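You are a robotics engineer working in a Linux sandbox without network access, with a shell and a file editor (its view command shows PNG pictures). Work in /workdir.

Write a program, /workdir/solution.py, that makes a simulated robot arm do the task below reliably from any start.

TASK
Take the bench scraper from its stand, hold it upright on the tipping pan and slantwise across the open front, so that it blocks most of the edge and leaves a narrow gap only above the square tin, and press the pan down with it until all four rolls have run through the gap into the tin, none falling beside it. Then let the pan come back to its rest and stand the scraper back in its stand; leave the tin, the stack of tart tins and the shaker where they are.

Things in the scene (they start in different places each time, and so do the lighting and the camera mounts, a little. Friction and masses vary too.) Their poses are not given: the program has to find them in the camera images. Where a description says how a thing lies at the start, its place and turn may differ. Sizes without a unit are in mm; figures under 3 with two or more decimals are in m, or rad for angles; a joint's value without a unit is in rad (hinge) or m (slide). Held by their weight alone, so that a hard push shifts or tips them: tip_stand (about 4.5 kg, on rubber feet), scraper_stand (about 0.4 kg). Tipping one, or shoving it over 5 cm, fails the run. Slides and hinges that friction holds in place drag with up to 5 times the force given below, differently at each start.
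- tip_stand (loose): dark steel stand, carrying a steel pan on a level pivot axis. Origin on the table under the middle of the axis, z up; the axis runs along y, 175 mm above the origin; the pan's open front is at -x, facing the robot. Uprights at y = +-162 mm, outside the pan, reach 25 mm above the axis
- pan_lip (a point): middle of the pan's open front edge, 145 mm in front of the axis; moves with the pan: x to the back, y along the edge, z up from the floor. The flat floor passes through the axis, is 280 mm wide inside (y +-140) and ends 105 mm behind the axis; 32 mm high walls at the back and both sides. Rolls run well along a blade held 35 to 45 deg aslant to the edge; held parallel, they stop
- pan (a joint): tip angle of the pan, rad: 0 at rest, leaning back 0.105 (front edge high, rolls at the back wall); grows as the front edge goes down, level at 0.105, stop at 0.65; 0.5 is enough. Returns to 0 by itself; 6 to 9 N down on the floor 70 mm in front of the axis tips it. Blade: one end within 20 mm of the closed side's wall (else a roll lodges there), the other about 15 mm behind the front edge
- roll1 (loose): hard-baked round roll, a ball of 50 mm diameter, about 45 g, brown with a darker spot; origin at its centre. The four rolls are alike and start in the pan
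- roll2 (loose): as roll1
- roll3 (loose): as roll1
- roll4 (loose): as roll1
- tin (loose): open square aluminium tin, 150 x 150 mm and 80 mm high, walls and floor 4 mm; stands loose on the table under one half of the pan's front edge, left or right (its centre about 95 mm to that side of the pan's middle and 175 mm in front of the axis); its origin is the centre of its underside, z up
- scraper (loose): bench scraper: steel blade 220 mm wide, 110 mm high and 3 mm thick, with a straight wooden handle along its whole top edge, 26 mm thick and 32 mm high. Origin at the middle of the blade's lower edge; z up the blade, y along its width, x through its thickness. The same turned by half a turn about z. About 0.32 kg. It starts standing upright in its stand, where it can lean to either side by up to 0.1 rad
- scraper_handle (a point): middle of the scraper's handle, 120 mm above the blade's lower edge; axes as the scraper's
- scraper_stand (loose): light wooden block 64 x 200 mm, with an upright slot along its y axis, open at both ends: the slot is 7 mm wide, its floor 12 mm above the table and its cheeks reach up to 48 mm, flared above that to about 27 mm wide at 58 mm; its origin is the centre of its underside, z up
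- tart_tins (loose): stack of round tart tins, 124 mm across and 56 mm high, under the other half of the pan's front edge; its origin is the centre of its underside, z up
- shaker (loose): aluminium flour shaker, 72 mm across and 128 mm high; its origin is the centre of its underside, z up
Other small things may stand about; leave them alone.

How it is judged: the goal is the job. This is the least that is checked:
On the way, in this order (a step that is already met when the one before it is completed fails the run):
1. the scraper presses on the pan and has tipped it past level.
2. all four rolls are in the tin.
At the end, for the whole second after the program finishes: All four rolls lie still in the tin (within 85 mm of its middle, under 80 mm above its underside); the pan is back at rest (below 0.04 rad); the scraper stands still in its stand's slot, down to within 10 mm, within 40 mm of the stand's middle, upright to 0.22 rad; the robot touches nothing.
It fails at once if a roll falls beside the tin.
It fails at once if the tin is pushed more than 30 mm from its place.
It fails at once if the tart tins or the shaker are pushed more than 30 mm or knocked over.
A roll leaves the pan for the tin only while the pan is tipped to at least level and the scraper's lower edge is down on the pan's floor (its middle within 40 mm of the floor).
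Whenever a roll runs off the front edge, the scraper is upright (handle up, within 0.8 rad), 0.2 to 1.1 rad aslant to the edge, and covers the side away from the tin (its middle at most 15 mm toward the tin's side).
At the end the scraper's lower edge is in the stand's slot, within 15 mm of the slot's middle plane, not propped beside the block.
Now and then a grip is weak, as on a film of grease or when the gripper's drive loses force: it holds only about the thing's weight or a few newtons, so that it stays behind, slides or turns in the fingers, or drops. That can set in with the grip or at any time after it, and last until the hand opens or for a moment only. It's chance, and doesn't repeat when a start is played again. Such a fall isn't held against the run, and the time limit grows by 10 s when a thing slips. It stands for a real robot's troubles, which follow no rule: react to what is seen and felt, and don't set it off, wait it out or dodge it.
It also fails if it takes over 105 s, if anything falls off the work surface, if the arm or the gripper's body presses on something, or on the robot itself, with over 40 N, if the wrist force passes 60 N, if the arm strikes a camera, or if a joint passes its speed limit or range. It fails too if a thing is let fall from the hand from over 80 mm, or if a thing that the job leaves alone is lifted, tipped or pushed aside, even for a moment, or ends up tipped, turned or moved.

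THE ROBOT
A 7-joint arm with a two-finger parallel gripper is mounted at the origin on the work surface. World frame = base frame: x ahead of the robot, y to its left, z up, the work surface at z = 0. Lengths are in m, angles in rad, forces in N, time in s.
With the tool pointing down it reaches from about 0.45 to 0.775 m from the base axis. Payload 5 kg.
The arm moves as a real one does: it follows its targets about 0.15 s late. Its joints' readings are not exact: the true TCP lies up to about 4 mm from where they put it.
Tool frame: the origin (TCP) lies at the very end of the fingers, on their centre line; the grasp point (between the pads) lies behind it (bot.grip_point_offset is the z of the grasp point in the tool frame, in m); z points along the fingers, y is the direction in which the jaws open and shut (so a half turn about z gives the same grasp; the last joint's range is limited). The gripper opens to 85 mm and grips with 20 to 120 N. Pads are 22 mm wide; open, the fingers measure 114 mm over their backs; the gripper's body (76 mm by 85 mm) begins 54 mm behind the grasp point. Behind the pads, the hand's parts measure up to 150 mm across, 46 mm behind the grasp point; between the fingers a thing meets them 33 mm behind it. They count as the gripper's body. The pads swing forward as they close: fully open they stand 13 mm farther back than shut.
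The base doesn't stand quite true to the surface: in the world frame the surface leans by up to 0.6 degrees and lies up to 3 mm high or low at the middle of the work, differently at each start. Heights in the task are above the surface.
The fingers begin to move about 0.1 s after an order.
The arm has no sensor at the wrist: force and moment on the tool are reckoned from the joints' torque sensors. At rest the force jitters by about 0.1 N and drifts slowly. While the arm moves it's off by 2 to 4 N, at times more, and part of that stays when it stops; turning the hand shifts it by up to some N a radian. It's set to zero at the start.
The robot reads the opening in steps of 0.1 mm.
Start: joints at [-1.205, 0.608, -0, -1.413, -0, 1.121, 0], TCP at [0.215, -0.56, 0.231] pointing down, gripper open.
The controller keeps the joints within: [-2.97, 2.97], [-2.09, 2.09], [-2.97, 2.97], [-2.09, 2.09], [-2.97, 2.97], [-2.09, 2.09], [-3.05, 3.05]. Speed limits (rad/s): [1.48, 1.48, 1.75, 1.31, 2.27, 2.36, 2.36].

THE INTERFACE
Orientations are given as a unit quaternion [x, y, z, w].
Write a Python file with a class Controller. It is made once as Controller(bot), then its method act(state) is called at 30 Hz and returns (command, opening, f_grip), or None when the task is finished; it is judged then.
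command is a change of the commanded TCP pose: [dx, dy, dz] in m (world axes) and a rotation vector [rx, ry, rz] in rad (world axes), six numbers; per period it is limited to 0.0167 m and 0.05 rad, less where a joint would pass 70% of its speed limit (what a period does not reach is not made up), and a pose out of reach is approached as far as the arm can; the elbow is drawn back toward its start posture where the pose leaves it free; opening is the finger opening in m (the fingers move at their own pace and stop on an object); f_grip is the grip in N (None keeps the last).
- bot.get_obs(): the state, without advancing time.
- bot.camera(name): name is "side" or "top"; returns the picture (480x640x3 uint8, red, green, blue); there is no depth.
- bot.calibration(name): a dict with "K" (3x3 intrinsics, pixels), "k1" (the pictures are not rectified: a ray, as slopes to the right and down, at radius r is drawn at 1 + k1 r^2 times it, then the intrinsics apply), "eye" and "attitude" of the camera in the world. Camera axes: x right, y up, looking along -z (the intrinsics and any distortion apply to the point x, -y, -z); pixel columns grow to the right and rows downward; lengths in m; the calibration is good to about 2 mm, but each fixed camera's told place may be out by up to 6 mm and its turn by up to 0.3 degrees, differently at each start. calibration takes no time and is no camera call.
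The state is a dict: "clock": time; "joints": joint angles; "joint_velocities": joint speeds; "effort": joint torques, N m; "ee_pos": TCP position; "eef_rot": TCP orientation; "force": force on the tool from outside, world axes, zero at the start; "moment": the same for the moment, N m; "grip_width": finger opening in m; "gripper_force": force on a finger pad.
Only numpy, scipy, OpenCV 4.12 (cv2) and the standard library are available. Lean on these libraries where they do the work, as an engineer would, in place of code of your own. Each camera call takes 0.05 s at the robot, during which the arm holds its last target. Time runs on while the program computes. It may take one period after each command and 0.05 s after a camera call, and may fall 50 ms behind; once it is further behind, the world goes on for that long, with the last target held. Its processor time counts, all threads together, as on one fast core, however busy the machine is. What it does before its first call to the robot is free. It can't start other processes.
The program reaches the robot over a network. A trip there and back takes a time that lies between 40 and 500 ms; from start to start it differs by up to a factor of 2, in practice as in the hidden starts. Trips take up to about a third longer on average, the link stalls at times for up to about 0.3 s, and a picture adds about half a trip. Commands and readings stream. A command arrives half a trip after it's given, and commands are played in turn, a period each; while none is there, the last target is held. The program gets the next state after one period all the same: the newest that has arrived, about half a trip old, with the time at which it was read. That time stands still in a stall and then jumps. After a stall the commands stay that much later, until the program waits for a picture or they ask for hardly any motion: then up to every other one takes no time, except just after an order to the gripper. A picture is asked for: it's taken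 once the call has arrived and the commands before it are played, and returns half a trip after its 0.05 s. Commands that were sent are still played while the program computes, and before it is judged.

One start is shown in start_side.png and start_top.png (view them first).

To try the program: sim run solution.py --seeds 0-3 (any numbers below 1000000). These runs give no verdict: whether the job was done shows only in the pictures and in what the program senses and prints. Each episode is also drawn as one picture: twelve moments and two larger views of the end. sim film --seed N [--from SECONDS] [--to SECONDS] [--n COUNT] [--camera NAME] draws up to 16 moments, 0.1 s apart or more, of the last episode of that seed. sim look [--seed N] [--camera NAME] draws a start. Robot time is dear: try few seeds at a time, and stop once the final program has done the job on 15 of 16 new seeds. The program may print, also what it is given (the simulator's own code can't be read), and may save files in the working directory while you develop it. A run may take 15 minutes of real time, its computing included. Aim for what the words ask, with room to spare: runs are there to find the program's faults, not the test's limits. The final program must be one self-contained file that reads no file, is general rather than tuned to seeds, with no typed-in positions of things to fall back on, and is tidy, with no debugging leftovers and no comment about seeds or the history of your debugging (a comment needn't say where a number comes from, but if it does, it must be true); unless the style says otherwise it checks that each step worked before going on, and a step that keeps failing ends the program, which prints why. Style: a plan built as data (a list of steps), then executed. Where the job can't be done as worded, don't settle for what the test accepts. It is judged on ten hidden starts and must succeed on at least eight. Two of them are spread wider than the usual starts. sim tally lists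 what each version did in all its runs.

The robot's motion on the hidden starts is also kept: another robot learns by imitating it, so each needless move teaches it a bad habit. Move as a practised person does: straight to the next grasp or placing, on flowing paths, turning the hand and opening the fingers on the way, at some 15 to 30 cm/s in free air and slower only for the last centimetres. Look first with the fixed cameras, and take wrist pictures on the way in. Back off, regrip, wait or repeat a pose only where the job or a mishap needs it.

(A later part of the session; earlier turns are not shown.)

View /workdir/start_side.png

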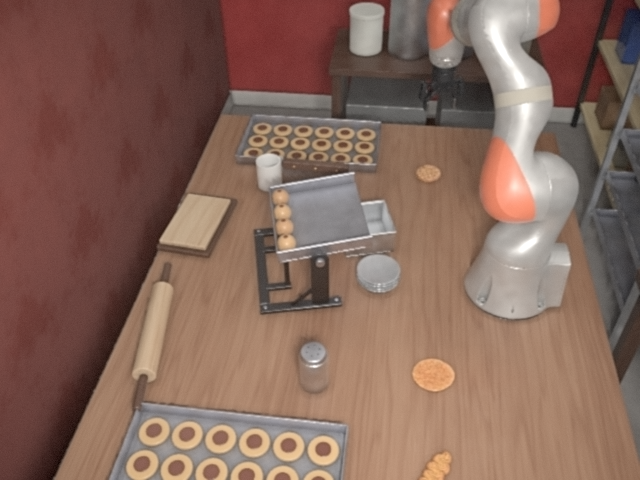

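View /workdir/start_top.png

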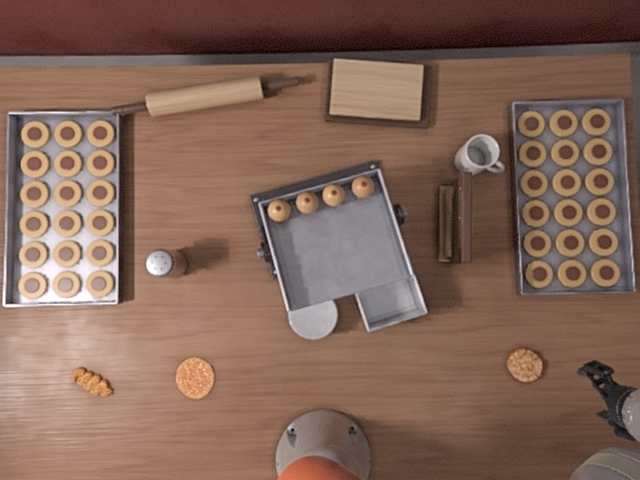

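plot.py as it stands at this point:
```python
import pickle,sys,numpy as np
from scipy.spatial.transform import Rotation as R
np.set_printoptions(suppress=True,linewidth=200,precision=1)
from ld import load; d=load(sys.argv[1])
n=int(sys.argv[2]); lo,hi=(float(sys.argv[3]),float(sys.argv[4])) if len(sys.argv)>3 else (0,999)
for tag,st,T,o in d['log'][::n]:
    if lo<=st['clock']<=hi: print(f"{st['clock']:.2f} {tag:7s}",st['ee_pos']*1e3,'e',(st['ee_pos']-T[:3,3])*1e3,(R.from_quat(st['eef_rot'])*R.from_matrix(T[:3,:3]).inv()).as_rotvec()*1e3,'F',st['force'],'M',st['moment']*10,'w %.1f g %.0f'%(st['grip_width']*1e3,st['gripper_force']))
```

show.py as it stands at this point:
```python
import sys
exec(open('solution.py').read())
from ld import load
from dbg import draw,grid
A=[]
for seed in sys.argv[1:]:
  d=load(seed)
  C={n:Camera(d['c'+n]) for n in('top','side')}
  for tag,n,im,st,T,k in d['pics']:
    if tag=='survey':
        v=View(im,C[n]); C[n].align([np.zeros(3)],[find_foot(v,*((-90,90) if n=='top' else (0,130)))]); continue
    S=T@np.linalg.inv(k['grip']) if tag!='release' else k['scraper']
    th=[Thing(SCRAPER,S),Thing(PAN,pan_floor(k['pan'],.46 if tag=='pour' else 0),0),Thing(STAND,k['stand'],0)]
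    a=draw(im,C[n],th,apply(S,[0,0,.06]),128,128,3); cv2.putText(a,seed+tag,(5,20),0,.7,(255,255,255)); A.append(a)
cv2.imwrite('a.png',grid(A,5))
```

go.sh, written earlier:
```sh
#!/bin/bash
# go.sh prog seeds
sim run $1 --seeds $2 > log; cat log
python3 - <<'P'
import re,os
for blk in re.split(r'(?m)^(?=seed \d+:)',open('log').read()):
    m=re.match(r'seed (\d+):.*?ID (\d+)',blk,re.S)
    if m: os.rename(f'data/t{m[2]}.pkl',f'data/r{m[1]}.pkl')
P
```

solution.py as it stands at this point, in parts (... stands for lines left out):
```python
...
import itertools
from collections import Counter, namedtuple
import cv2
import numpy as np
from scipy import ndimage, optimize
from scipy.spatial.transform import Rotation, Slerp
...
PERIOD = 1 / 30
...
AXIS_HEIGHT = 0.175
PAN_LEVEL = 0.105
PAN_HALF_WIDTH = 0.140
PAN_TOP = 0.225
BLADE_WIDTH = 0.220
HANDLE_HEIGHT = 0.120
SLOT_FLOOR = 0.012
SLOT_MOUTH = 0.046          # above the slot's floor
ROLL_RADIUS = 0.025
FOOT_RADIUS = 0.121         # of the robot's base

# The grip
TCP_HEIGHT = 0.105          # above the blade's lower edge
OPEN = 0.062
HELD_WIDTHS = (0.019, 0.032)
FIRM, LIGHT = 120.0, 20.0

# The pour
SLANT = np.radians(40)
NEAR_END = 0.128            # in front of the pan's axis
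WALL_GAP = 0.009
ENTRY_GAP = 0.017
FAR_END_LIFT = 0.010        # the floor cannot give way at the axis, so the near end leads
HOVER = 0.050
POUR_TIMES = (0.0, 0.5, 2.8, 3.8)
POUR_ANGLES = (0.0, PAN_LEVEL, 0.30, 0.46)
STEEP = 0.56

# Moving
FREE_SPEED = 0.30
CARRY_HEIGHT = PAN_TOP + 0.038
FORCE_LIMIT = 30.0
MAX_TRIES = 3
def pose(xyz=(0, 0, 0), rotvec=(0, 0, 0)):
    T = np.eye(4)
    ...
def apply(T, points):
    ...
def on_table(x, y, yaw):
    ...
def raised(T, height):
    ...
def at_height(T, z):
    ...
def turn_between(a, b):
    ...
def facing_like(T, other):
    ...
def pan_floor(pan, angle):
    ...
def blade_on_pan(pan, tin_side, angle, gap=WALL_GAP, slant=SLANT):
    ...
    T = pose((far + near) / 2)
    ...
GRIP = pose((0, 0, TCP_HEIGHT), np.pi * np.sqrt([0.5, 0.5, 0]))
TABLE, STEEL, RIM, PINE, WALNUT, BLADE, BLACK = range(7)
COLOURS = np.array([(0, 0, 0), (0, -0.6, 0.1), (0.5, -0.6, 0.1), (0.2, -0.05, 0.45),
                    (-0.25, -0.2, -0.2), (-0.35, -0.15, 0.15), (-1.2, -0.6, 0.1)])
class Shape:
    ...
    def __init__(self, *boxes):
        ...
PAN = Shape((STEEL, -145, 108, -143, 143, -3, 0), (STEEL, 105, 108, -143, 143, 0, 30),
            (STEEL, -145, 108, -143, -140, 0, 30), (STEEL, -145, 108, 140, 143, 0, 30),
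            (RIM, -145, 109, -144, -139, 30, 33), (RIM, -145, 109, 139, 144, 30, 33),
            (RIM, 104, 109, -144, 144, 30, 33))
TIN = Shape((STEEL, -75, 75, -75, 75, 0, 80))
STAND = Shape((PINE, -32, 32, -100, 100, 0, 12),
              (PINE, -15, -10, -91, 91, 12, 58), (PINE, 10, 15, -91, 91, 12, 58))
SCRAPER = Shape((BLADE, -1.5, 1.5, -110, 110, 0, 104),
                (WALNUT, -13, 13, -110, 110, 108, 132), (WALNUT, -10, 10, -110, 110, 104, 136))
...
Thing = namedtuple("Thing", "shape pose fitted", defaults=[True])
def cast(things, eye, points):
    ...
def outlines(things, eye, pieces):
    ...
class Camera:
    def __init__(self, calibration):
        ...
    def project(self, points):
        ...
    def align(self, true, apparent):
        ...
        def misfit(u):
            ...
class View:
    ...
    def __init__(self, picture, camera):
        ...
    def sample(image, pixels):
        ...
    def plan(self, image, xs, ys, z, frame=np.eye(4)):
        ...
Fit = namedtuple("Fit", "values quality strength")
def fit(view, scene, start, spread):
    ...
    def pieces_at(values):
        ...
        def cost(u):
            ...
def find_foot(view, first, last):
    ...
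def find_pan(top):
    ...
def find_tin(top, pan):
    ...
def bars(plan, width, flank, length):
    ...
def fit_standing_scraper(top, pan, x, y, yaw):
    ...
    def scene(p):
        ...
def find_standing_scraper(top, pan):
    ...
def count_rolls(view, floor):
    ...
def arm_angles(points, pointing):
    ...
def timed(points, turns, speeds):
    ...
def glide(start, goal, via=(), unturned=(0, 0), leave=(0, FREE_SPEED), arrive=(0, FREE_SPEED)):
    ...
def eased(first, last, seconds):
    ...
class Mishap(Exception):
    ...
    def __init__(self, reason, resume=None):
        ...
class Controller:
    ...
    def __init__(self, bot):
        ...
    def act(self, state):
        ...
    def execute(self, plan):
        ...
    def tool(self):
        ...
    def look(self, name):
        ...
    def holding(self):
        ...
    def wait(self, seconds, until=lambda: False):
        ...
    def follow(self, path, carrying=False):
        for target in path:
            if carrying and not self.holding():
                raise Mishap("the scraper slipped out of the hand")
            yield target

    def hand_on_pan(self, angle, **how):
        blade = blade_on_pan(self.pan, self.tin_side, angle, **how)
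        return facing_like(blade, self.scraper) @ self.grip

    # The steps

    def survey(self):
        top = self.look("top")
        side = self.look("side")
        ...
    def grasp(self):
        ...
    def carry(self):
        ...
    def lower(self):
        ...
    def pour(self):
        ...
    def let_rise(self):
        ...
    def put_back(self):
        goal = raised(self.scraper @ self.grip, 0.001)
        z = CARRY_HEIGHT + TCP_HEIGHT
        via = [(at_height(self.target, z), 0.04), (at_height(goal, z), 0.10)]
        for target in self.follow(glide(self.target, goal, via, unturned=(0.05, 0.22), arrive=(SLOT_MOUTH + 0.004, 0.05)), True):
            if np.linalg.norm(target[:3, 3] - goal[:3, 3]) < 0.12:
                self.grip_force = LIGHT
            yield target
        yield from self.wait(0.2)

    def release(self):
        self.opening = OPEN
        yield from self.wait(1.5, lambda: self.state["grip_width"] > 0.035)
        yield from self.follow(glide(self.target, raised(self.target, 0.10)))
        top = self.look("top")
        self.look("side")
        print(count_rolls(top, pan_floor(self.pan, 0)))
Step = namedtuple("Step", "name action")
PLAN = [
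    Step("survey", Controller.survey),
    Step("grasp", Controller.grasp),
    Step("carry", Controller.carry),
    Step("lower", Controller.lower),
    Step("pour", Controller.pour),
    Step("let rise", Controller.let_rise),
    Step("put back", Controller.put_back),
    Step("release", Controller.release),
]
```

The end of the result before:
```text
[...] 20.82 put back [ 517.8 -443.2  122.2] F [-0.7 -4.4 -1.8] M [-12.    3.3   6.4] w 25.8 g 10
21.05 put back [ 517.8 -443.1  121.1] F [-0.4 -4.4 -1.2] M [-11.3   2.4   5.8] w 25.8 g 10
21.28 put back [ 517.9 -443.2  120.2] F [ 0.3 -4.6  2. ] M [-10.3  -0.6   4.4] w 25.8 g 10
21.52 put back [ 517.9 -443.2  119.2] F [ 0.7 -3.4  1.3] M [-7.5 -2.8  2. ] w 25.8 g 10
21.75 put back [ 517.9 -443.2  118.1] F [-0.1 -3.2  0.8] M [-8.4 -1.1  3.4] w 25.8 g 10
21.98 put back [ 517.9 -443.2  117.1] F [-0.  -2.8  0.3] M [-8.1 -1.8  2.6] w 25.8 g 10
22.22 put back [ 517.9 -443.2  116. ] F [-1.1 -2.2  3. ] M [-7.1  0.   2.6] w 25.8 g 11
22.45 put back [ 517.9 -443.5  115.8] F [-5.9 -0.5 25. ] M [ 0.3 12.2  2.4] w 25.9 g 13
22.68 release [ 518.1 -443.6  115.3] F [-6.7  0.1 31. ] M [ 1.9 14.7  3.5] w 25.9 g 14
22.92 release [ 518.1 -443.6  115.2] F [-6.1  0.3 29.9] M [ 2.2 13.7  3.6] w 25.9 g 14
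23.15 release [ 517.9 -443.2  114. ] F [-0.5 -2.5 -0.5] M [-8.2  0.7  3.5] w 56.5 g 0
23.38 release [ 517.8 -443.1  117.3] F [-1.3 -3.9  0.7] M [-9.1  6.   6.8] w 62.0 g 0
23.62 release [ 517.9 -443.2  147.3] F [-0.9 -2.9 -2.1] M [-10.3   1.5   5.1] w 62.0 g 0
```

```bash
cd /workdir; python3 plot.py 2 1 19.1 20| sed 's/ e .*F/ F/';python3 plot.py 2 2 5.8 6.9| sed 's/ e .*F/ F/'; python3 plot.py 4 2 5.9 6.9| sed 's/ e .*F/ F/'; python3 plot.py 5 1 3.85 4.15| sed 's/ e .*F/ F/'; python3 show.py 2 4 5
```

View /workdir/a.png

View /workdir/pics/film_29_2.png

```text
19.11 put back [547.4 319.5 171.4] F [-1.3  1.5 -3.5] M [-0.3 -0.9 -1. ] w 24.2 g 139
19.14 put back [547.4 319.5 169.8] F [ 0.1  1.8 -3.8] M [-0.1 -0.1  0.1] w 24.2 g 139
19.18 put back [547.4 319.5 168.1] F [-1.   2.8 -4.7] M [ 0.2 -0.6 -0.8] w 24.2 g 139
19.21 put back [547.4 319.5 166.4] F [ 0.   1.4 -2.3] M [-1.  -0.1 -0.1] w 24.2 g 139
19.24 put back [547.4 319.5 164.8] F [ 0.4  1.7 -2.8] M [-0.9 -0.   0.4] w 24.2 g 139
19.27 put back [547.4 319.5 163.1] F [-0.3  1.  -3.2] M [-0.3 -0.4 -0. ] w 24.2 g 139
19.31 put back [547.4 319.5 161.5] F [-1.2  1.9  1.5] M [ 2.  -0.4  1.4] w 24.2 g 140
19.34 put back [547.5 319.6 160. ] F [-2.   1.4 11.2] M [ 2.7 -6.4  0.5] w 24.2 g 141
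19.38 put back [547.7 319.8 158.7] F [-3.5  1.4 21.2] M [  2.7 -10.5   0.2] w 24.2 g 143
19.41 put back [548.  320.  157.5] F [-1.5  1.4  3.4] M [ 2.8 -0.4 -0.8] w 24.2 g 139
5.85 carry   [547.5 319.7 117.2] F [-0.6  8.2 17.7] M [13.5  3.1  0.1] w 24.9 g 95
5.92 carry   [547.6 319.9 117.4] F [-1.7  3.  11.5] M [5.3 3.6 0. ] w 24.5 g 117
5.98 carry   [547.6 319.9 117.5] F [-1.7  2.8 11.6] M [ 5.1  3.6 -0. ] w 24.5 g 117
6.05 carry   [547.6 319.9 117.5] F [-1.9  2.9 11.8] M [ 5.   4.  -0.1] w 24.5 g 117
6.12 carry   [547.6 319.8 117.5] F [0.1 3.4 2.7] M [ 5.5 -0.1 -0. ] w 24.4 g 117
6.18 carry   [547.4 319.6 118.3] F [-0.1  2.4 -4.7] M [ 1.7  0.1 -0.6] w 24.4 g 118
6.25 carry   [547.2 319.4 121.3] F [ 1.4  1.1 -5.6] M [2.1 0.5 1.1] w 24.4 g 118
6.32 carry   [547.3 319.4 127. ] F [ 1.5  0.2 -5. ] M [0.6 0.7 0.9] w 24.4 g 118
6.38 carry   [547.3 319.4 134.7] F [-0.4  1.1 -4.4] M [ 0.2 -0.3 -0.6] w 24.4 g 118
6.45 carry   [547.4 319.4 143.7] F [-2.4  1.3 -5.1] M [ 0.1 -0.9 -1.5] w 24.4 g 118
6.52 carry   [547.4 319.4 154.5] F [-1.3  0.5 -5.3] M [ 0.4 -0.6 -1.5] w 24.4 g 118
6.58 carry   [547.4 319.4 167.9] F [-0.4  1.4 -5.3] M [-0.2 -0.3 -0.3] w 24.4 g 118
6.65 carry   [547.5 319.5 184. ] F [ 0.2  1.4 -4.8] M [-0.2  0.1  0.2] w 24.4 g 118
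6.72 carry   [547.7 319.5 202.2] F [ 0.1  2.3 -5.9] M [ 0.9 -0.2 -0.2] w 24.4 g 118
6.78 carry   [547.8 319.6 221.5] F [ 0.1  0.3 -4.2] M [ 0.5 -0.1 -0. ] w 24.4 g 118
6.85 carry   [547.9 319.6 241.1] F [ 0.3  2.1 -3.9] M [-0.3 -0.   0.2] w 24.4 g 118
5.95 grasp   [455.2 326.  117.1] F [ 1.3  2.7 18.8] M [18.   1.1  3.4] w 26.5 g 33
6.02 carry   [455.4 326.6 117.5] F [ 4.9  2.9 14.1] M [ 9.7 -5.1  2.9] w 24.6 g 116
6.08 carry   [455.4 326.6 117.5] F [ 4.6  2.9 14.2] M [ 9.6 -4.4  3. ] w 24.6 g 116
6.15 carry   [455.4 326.7 117.4] F [ 5.1 -3.8  3.1] M [-11.6 -11.3   1.9] w 24.5 g 118
6.22 carry   [455.3 326.2 117.3] F [ 7. -0. -3.] M [  0.  -10.4   3. ] w 25.4 g 50
6.28 carry   [455.1 326.  117.8] F [ 6.  -0.4 -2.3] M [-0.5 -9.   2.7] w 25.7 g 28
6.35 carry   [455.  325.9 120.3] F [ 5.3 -2.9 -4.2] M [-4.4 -7.9  3.4] w 24.4 g 118
6.42 carry   [455.  325.9 125.3] F [ 6.  -0.6 -4. ] M [-1.  -8.8  2.4] w 24.4 g 118
6.48 carry   [455.1 325.9 132.5] F [ 6.1 -0.3 -5. ] M [-0.1 -9.4  2.5] w 24.4 g 118
6.55 carry   [455.1 325.9 141.1] F [ 5.  -0.3 -3.7] M [-0.4 -7.4  2.2] w 24.4 g 118
6.62 carry   [455.2 325.9 151.3] F [ 6.4 -2.3 -4.1] M [-3.7 -9.5  3.9] w 24.4 g 118
6.68 carry   [455.2 325.9 163.8] F [ 6.  -0.4 -4.8] M [-0.4 -9.2  2.7] w 24.4 g 118
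6.75 carry   [455.3 326.  179. ] F [ 6.8 -0.2 -3.9] M [ -0.6 -10.1   3.1] w 24.4 g 118
6.82 carry   [455.4 326.  196.6] F [ 7.2  1.3 -3.8] M [  2.  -10.9   2.6] w 24.4 g 118
6.88 carry   [455.6 326.1 215.5] F [ 6.7 -0.3 -4.2] M [ -0.1 -10.3   2.9] w 24.4 g 118
3.87 carry   [ 517.7 -443.1  125.3] F [-1.4 -3.7 -2.7] M [-9.   6.   6.5] w 24.0 g 118
3.90 carry   [ 517.7 -443.1  128.7] F [-1.  -2.3 -4.3] M [-7.9  2.8  4.4] w 24.0 g 118
3.93 carry   [ 517.7 -443.1  132.5] F [-1.1 -3.3 -3.8] M [-12.3   2.4   6.8] w 24.0 g 118
3.97 carry   [ 517.8 -443.1  136.7] F [-1.8 -2.5 -1.1] M [-4.2  8.1  5.9] w 24.0 g 117
4.00 carry   [ 517.8 -443.2  141.2] F [-0.2 -4.7 -4.1] M [-15.6   0.9   6.8] w 24.0 g 113
4.03 carry   [ 517.8 -443.2  146. ] F [ 0.  -3.6 -3.2] M [-9.9  0.9  4.4] w 24.0 g 108
4.07 carry   [ 517.8 -443.2  151.4] F [-2.2 -2.5 -5.1] M [-9.6  5.2  6.5] w 24.5 g 80
4.10 carry   [ 517.8 -443.2  157.3] F [-0.7 -3.2 -3.2] M [-8.7  3.3  4.8] w 24.6 g 69
4.13 carry   [ 517.8 -443.2  164. ] F [-0.7 -3.4 -5.5] M [-12.9   0.5   5.1] w 24.8 g 67
```

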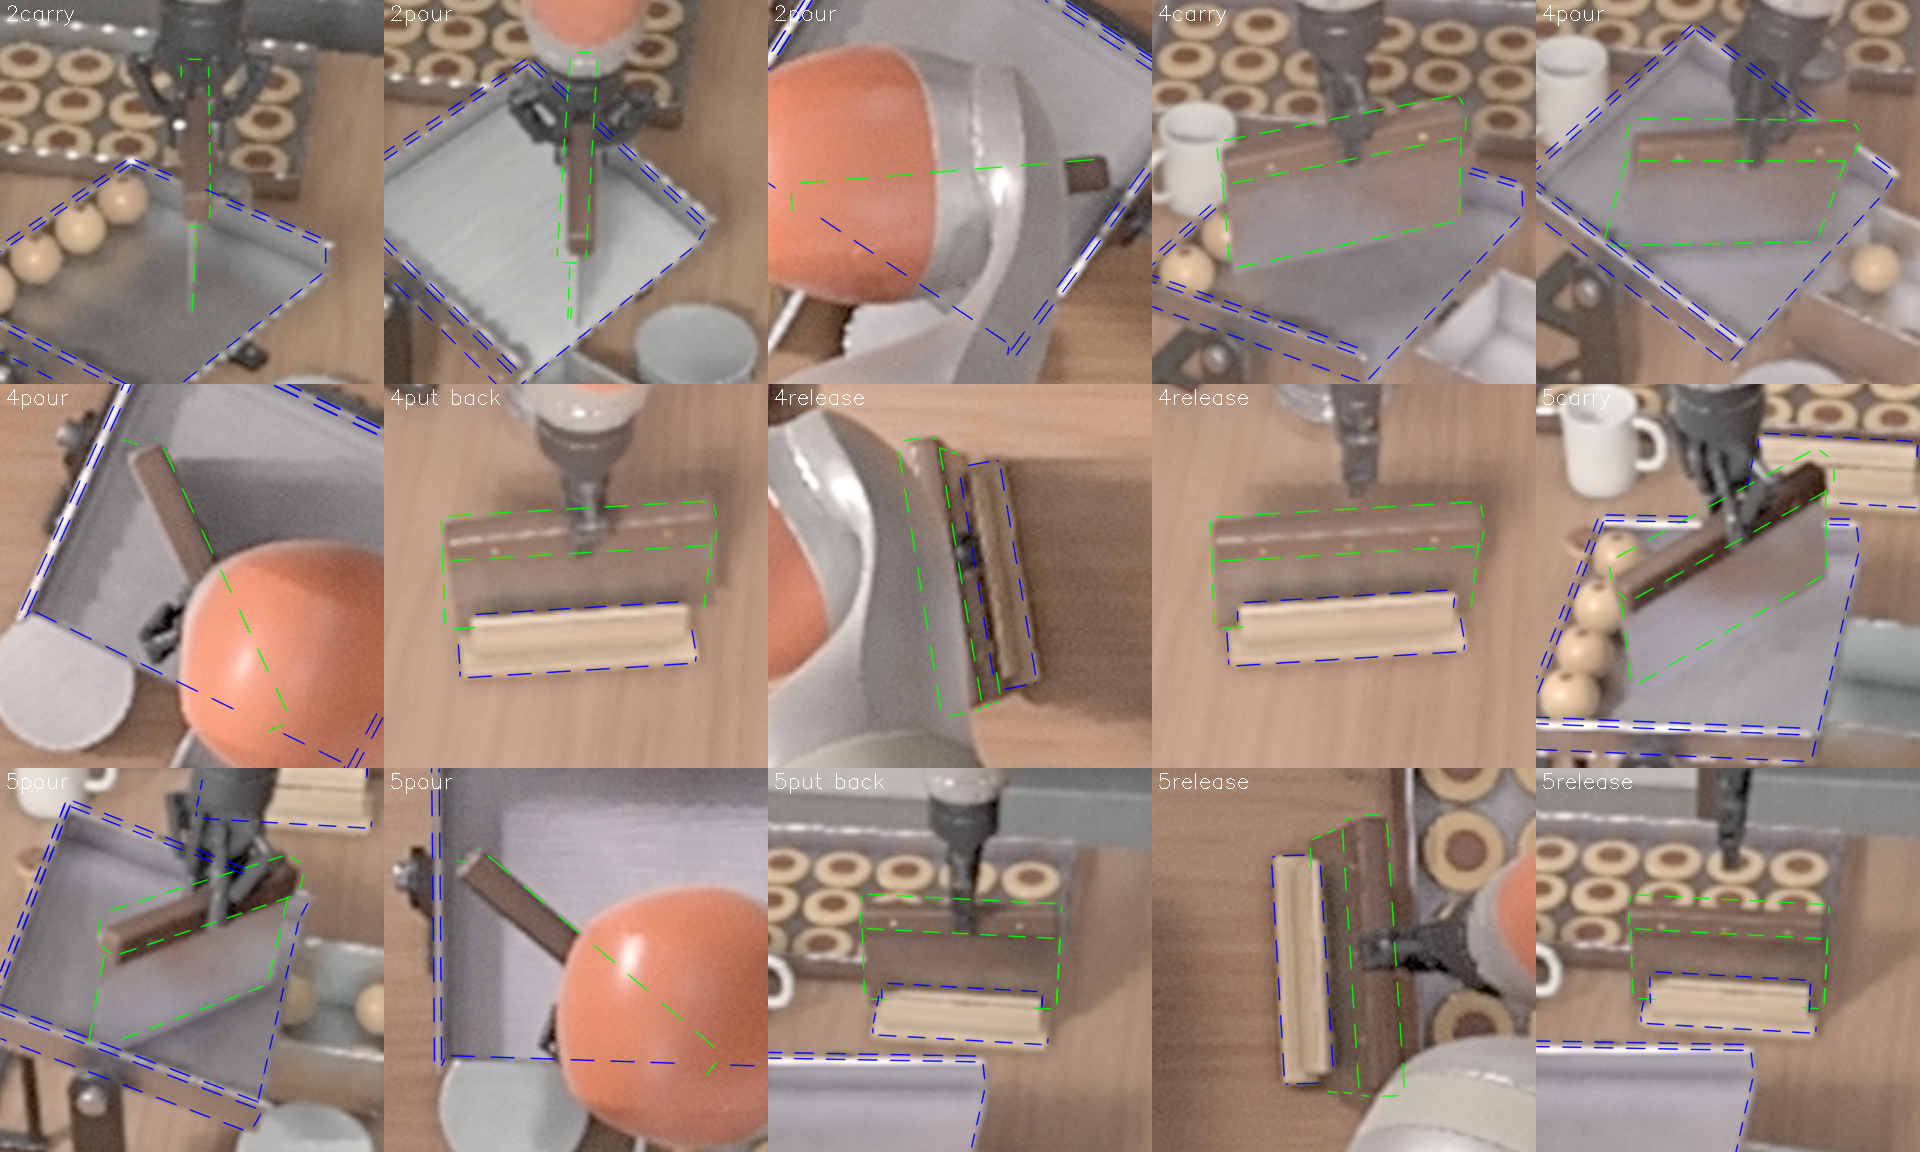

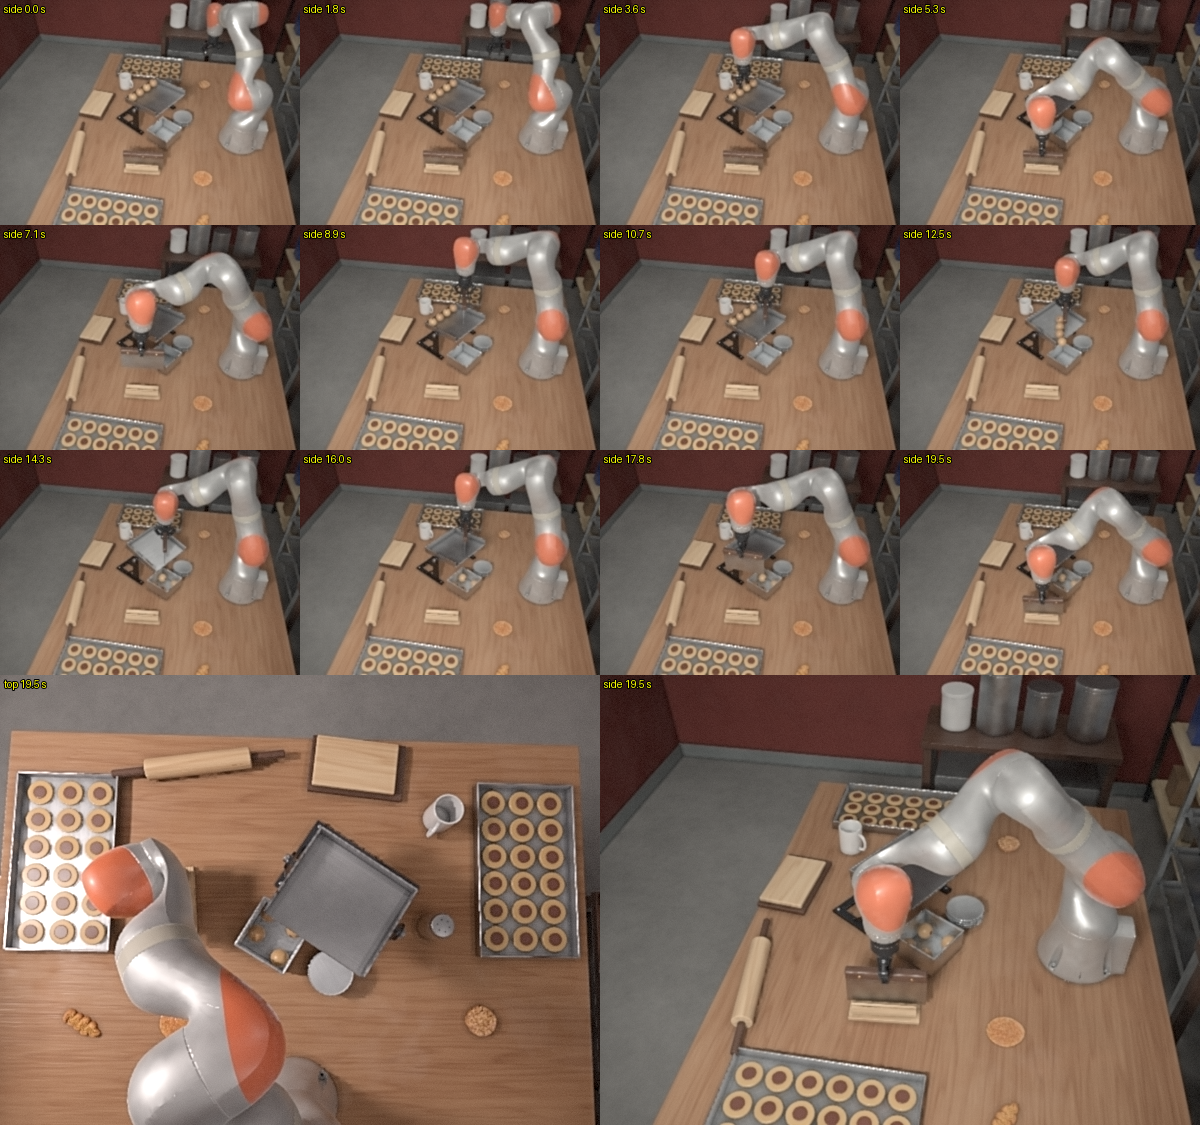

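```bash
cd /workdir; sed -i 's/^TCP_HEIGHT = 0.105/TCP_HEIGHT = 0.113/; s/^FAR_END_LIFT = 0.010/FAR_END_LIFT = 0.003/; s/^FIRM, LIGHT = 120.0/FIRM, LIGHT = 60.0/' solution.py
cat > exp.py <<'E'
s=open('solution.py').read()
s=s.replace("goal = raised(self.scraper @ self.grip, 0.001)","goal = raised(self.scraper @ self.grip, 0.056)").replace("arrive=(SLOT_MOUTH + 0.004, 0.05)","arrive=(0,.3)")
s=s.replace("""            yield target
        yield from self.wait(0.2)
""","""            yield target
        self.opening=0.0257
        yield from self.wait(0.4)
        self.look('side');self.look('top')
        f0=self.state['force'][2]; z=0.056
        while z>-0.002:
            dz=0.00025 if z>.034 or z<.010 else 0.0015; z-=dz
            yield raised(self.target,-dz)
            if self.state['force'][2]-f0>15: break
        yield from self.wait(0.3)
""")
open('dev.py','w').write(s+open('tail.py').read())
E
python3 exp.py; ./go.sh dev.py 2,5; for s in 2 5; do echo $s; python3 plot.py $s 7 3 30| sed 's/ e .*F/ F/' | awk '$2!="grasp"' | grep -v ' 3[5-9][0-9].[0-9]\] F'; done; python3 show.py 2 5
```

View /workdir/a.png

```text
seed 2: ran (7.83 s, 0.25 s of it while the program computed)
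  peaks (forces smoothed over 0.04 s; joint_speed as a share of its limit): {'wrist_N': 8.18, 'joint_speed': 0.32}
  printed:
    ID 4441100
    Gave up at 'carry': the scraper slipped out of the hand
seed 5: ran (25.74 s, 0.38 s of it while the program computed)
  peaks (forces smoothed over 0.04 s; joint_speed as a share of its limit): {'wrist_N': 34.19, 'joint_speed': 0.37}
  printed:
    ID 4471300
    side 0
    top 0
    0
    Done: the pan is empty and at rest, the scraper is in its stand
seed 2 drawn, picture: /workdir/pics/film_31_2.png
seed 5 drawn, picture: /workdir/pics/film_31_5.png
2 run
2
5.90 carry   [547.6 319.8 125.3] F [-1.4  1.8  8.8] M [ 3.5  1.8 -0.5] w 25.0 g 59
6.13 carry   [547.3 319.4 129.3] F [-0.3  0.7 -3.1] M [ 1.4 -0.2 -0. ] w 25.5 g 26
6.37 carry   [547.5 319.5 156.7] F [-0.6  1.4 -2.1] M [ 0.3 -0.3 -0.4] w 17.4 g 0
5
3.64 carry   [ 518.  -443.3  125.3] F [-2.1 -4.2  5.8] M [-13.8   5.5   8.2] w 24.6 g 60
3.88 carry   [ 517.7 -443.1  133.2] F [-1.5 -3.4 -2.5] M [-7.6  7.   6.8] w 24.6 g 59
4.11 carry   [ 517.8 -443.2  165. ] F [-1.2 -4.3 -4.3] M [-14.    3.5   7.3] w 24.6 g 59
4.34 carry   [ 518.  -443.5  223.1] F [-0.4 -2.9 -1.5] M [-6.8  3.5  4.5] w 24.6 g 59
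4.58 carry   [ 519.2 -441.7  291.7] F [-1.4 -4.7 -0.8] M [-9.   5.   5.5] w 24.6 g 59
6.44 carry   [569.5  46.5 374. ] F [ 0.7 -1.9 -0.7] M [-9.5 -3.1  8.3] w 24.6 g 59
6.94 lower   [559.9  72.5 345.5] F [ 0.  -4.6 -3.1] M [-13.3  -1.3   9.8] w 24.6 g 59
7.17 lower   [560.   72.6 344.9] F [-0.4 -5.4 -2.6] M [-15.6  -0.2  11.6] w 24.6 g 59
7.41 lower   [560.1  72.6 330.4] F [ 0.2 -4.8 -2.6] M [-13.4  -1.2  10. ] w 24.6 g 59
7.64 lower   [560.1  74.8 311. ] F [ 0.4 -4.4 -3.8] M [-12.7  -3.3   9.5] w 24.6 g 59
7.88 pour    [560.3  79.2 298.7] F [-2.1 -7.6 12.7] M [-23.    4.6  10.7] w 24.6 g 61
8.11 pour    [559.5  79.1 295.1] F [-2.1 -6.8 23.7] M [-14.5   3.5   5.7] w 24.6 g 62
8.34 pour    [557.   76.6 292.4] F [-1.9 -9.2 24.6] M [-20.    1.3   9. ] w 24.6 g 63
8.57 pour    [555.1  74.5 290.2] F [-1.4 -8.9 22.9] M [-18.3  -4.7   7.2] w 24.6 g 62
8.81 pour    [554.   73.4 288.9] F [ -3.  -10.1  23.2] M [-21.5   1.8  10.6] w 24.6 g 63
9.04 pour    [553.   72.4 287.7] F [-3.  -9.  21.5] M [-18.    0.6   8.8] w 24.6 g 62
9.28 pour    [552.1  71.3 286.4] F [-1.9 -6.9 21. ] M [-11.8   0.8   8.9] w 24.6 g 62
9.51 pour    [551.1  70.3 285.1] F [-3.6 -9.4 18.9] M [-17.9   2.3  10.3] w 24.6 g 62
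9.74 pour    [550.   69.3 283.7] F [-1.2 -6.4  7.2] M [-17.2   2.5   7.8] w 24.6 g 60
9.97 pour    [549.   68.2 282.1] F [-0.8 -6.7  6.4] M [-19.7  -0.5   8.8] w 24.6 g 62
10.21 pour    [548.2  67.2 280.8] F [-0.4 -5.8  6.1] M [-17.4  -0.3   8.7] w 24.6 g 64
10.44 pour    [547.4  66.2 279.5] F [-0.8 -4.6  5.7] M [-13.9   1.7   7.4] w 24.5 g 65
10.68 pour    [546.7  65.1 278.2] F [-0.2 -5.4  6.1] M [-16.4   0.3   8.3] w 24.5 g 65
10.91 pour    [545.6  63.6 276.4] F [-1.5 -6.7  6.4] M [-20.3   6.1  11.3] w 24.5 g 65
11.14 pour    [544.4  61.6 273.9] F [-1.  -6.   4.9] M [-18.9   1.5   9.5] w 24.5 g 65
11.38 pour    [543.2  59.5 271.3] F [-1.2 -5.6  4.1] M [-18.2   0.5   8.4] w 24.5 g 65
11.61 pour    [542.2  57.5 268.7] F [-1.5 -5.1  5.8] M [-15.5   4.2   7.5] w 24.5 g 65
12.38 let rise [541.5  56.  266.8] F [-4.2 -6.7  4.3] M [-21.1  10.9  11.7] w 24.5 g 65
12.62 let rise [541.7  56.5 267.4] F [-3.5 -7.7  4.4] M [-22.6  11.5  13.3] w 24.5 g 65
12.85 let rise [543.7  60.8 272.7] F [-3.6 -6.5  4.2] M [-18.9   7.7  10.3] w 24.5 g 65
13.08 let rise [548.1  67.5 280.8] F [-3.4 -4.7  4.3] M [-13.4   7.3  10.3] w 24.5 g 65
13.32 let rise [554.1  74.4 288.7] F [-0.1 -4.   4.9] M [-11.9  -0.6   9.4] w 24.5 g 65
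13.55 put back [558.9  79.2 294. ] F [-1.3 -3.9  5.1] M [-11.8   2.9  10.3] w 24.5 g 65
13.78 put back [560.3  80.5 298.6] F [ 2.7 -3.6 -1.8] M [-12.7  -8.    8.7] w 24.5 g 64
14.02 put back [560.5  80.3 329.1] F [ 0.3 -4.2 -5. ] M [-13.6  -3.8  10.5] w 24.5 g 64
16.12 put back [ 519.8 -440.6  293.4] F [-0.6 -4.9 -1.8] M [-11.3   1.3   4.4] w 24.5 g 64
16.35 put back [ 518.1 -443.3  228. ] F [-0.8 -3.9 -4.1] M [-11.6   2.6   5.8] w 24.5 g 64
16.58 put back [ 517.8 -443.1  188.9] F [-0.7 -1.1 -3.5] M [-1.9  4.   2.7] w 24.5 g 64
16.82 put back [ 517.8 -443.1  181.2] F [-2.6 -4.8 -0.6] M [-10.7  11.   10.3] w 25.8 g 11
17.59 put back [ 517.8 -443.2  180.8] F [-2.8 -4.  -0.7] M [-8.8 11.2  9.4] w 25.8 g 11
17.82 put back [ 517.8 -443.2  179.6] F [-2.4 -3.7 -2.6] M [-11.2   7.3   8.2] w 25.8 g 11
18.06 put back [ 517.8 -443.2  177.8] F [-0.9 -4.1 -3.2] M [-13.7   2.2   6.3] w 25.8 g 11
18.29 put back [ 517.8 -443.2  176.1] F [-1.2 -3.6 -1.9] M [-9.9  4.8  6.4] w 25.8 g 11
18.52 put back [ 517.8 -443.2  174.3] F [-0.6 -3.2 -2.4] M [-9.5  2.6  5. ] w 25.8 g 11
18.76 put back [ 517.8 -443.2  172.6] F [-0.9 -3.5 -2. ] M [-9.3  3.9  5.6] w 25.8 g 11
18.99 put back [ 517.8 -443.2  170.8] F [-1.1 -3.7 -1.5] M [-8.5  5.3  6. ] w 25.8 g 11
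19.23 put back [ 517.8 -443.2  169.1] F [-2.3 -2.2 -1.4] M [-4.3  8.8  6.2] w 25.8 g 11
19.46 put back [ 517.8 -443.2  167.3] F [ 0.  -3.9 -1.8] M [-9.9  1.5  4.7] w 25.8 g 11
19.69 put back [ 517.8 -443.2  165.6] F [ 0.7 -3.5 -1.1] M [-8.  -0.2  3.1] w 25.8 g 11
19.93 put back [ 517.8 -443.1  163.8] F [-0.2 -4.1 -1.2] M [-10.1   3.    5.5] w 25.8 g 11
20.16 put back [ 517.8 -443.2  162.1] F [-0.6 -2.5 -1.9] M [-5.7  2.8  3.4] w 25.8 g 11
20.39 put back [ 517.8 -443.1  160.3] F [-1.4 -3.6 -2. ] M [-9.7  5.4  6.5] w 25.8 g 11
20.62 put back [ 517.8 -443.2  156.5] F [-1.  -4.8 -2.1] M [-13.6   3.6   7.2] w 25.8 g 11
20.86 put back [ 517.8 -443.2  146.7] F [-1.  -3.1 -1.6] M [-7.7  4.4  5.3] w 25.8 g 11
21.09 put back [ 517.8 -443.1  136.7] F [ 0.3 -4.1 -3.8] M [-13.4  -1.2   4.2] w 25.8 g 11
21.32 put back [ 517.8 -443.1  133.4] F [ 1.1 -3.6 -1.5] M [-8.9 -1.4  2.8] w 25.8 g 11
21.56 put back [ 517.8 -443.1  131.6] F [ 0.8 -3.2 -2. ] M [-8.9 -1.6  2.4] w 25.8 g 11
21.79 put back [ 517.8 -443.1  129.8] F [ 0.4 -2.8 -2.4] M [-7.5 -0.1  2.6] w 25.8 g 11
22.02 put back [ 517.8 -443.1  128.1] F [ 0.2 -3.5 -2.6] M [-10.6  -0.2   3.9] w 25.8 g 11
22.26 put back [ 517.9 -443.2  126.4] F [ 0.2 -2.  -0.8] M [-6.8  0.7  2.7] w 25.8 g 12
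22.49 put back [ 517.9 -443.3  125. ] F [-3.  -2.1 14.3] M [-4.3  9.5  4.7] w 25.8 g 13
22.73 release [ 518.1 -443.7  124.5] F [-6.8 -1.  33.4] M [-1.8 16.1  4. ] w 25.8 g 16
22.96 release [ 518.2 -443.8  124.4] F [-6.2 -1.4 31.4] M [-2.9 14.2  4.2] w 25.8 g 15
23.19 release [ 517.9 -443.2  123. ] F [-0.8 -3.4 -0.5] M [-11.8   1.7   5.5] w 56.4 g 0
23.43 release [ 517.8 -443.1  126.3] F [-0.8 -3.2 -2.1] M [-11.1   1.6   5.1] w 62.0 g 0
23.66 release [ 517.9 -443.2  156.4] F [-1.6 -4.1 -1.5] M [-13.1   4.6   7.6] w 62.0 g 0
```

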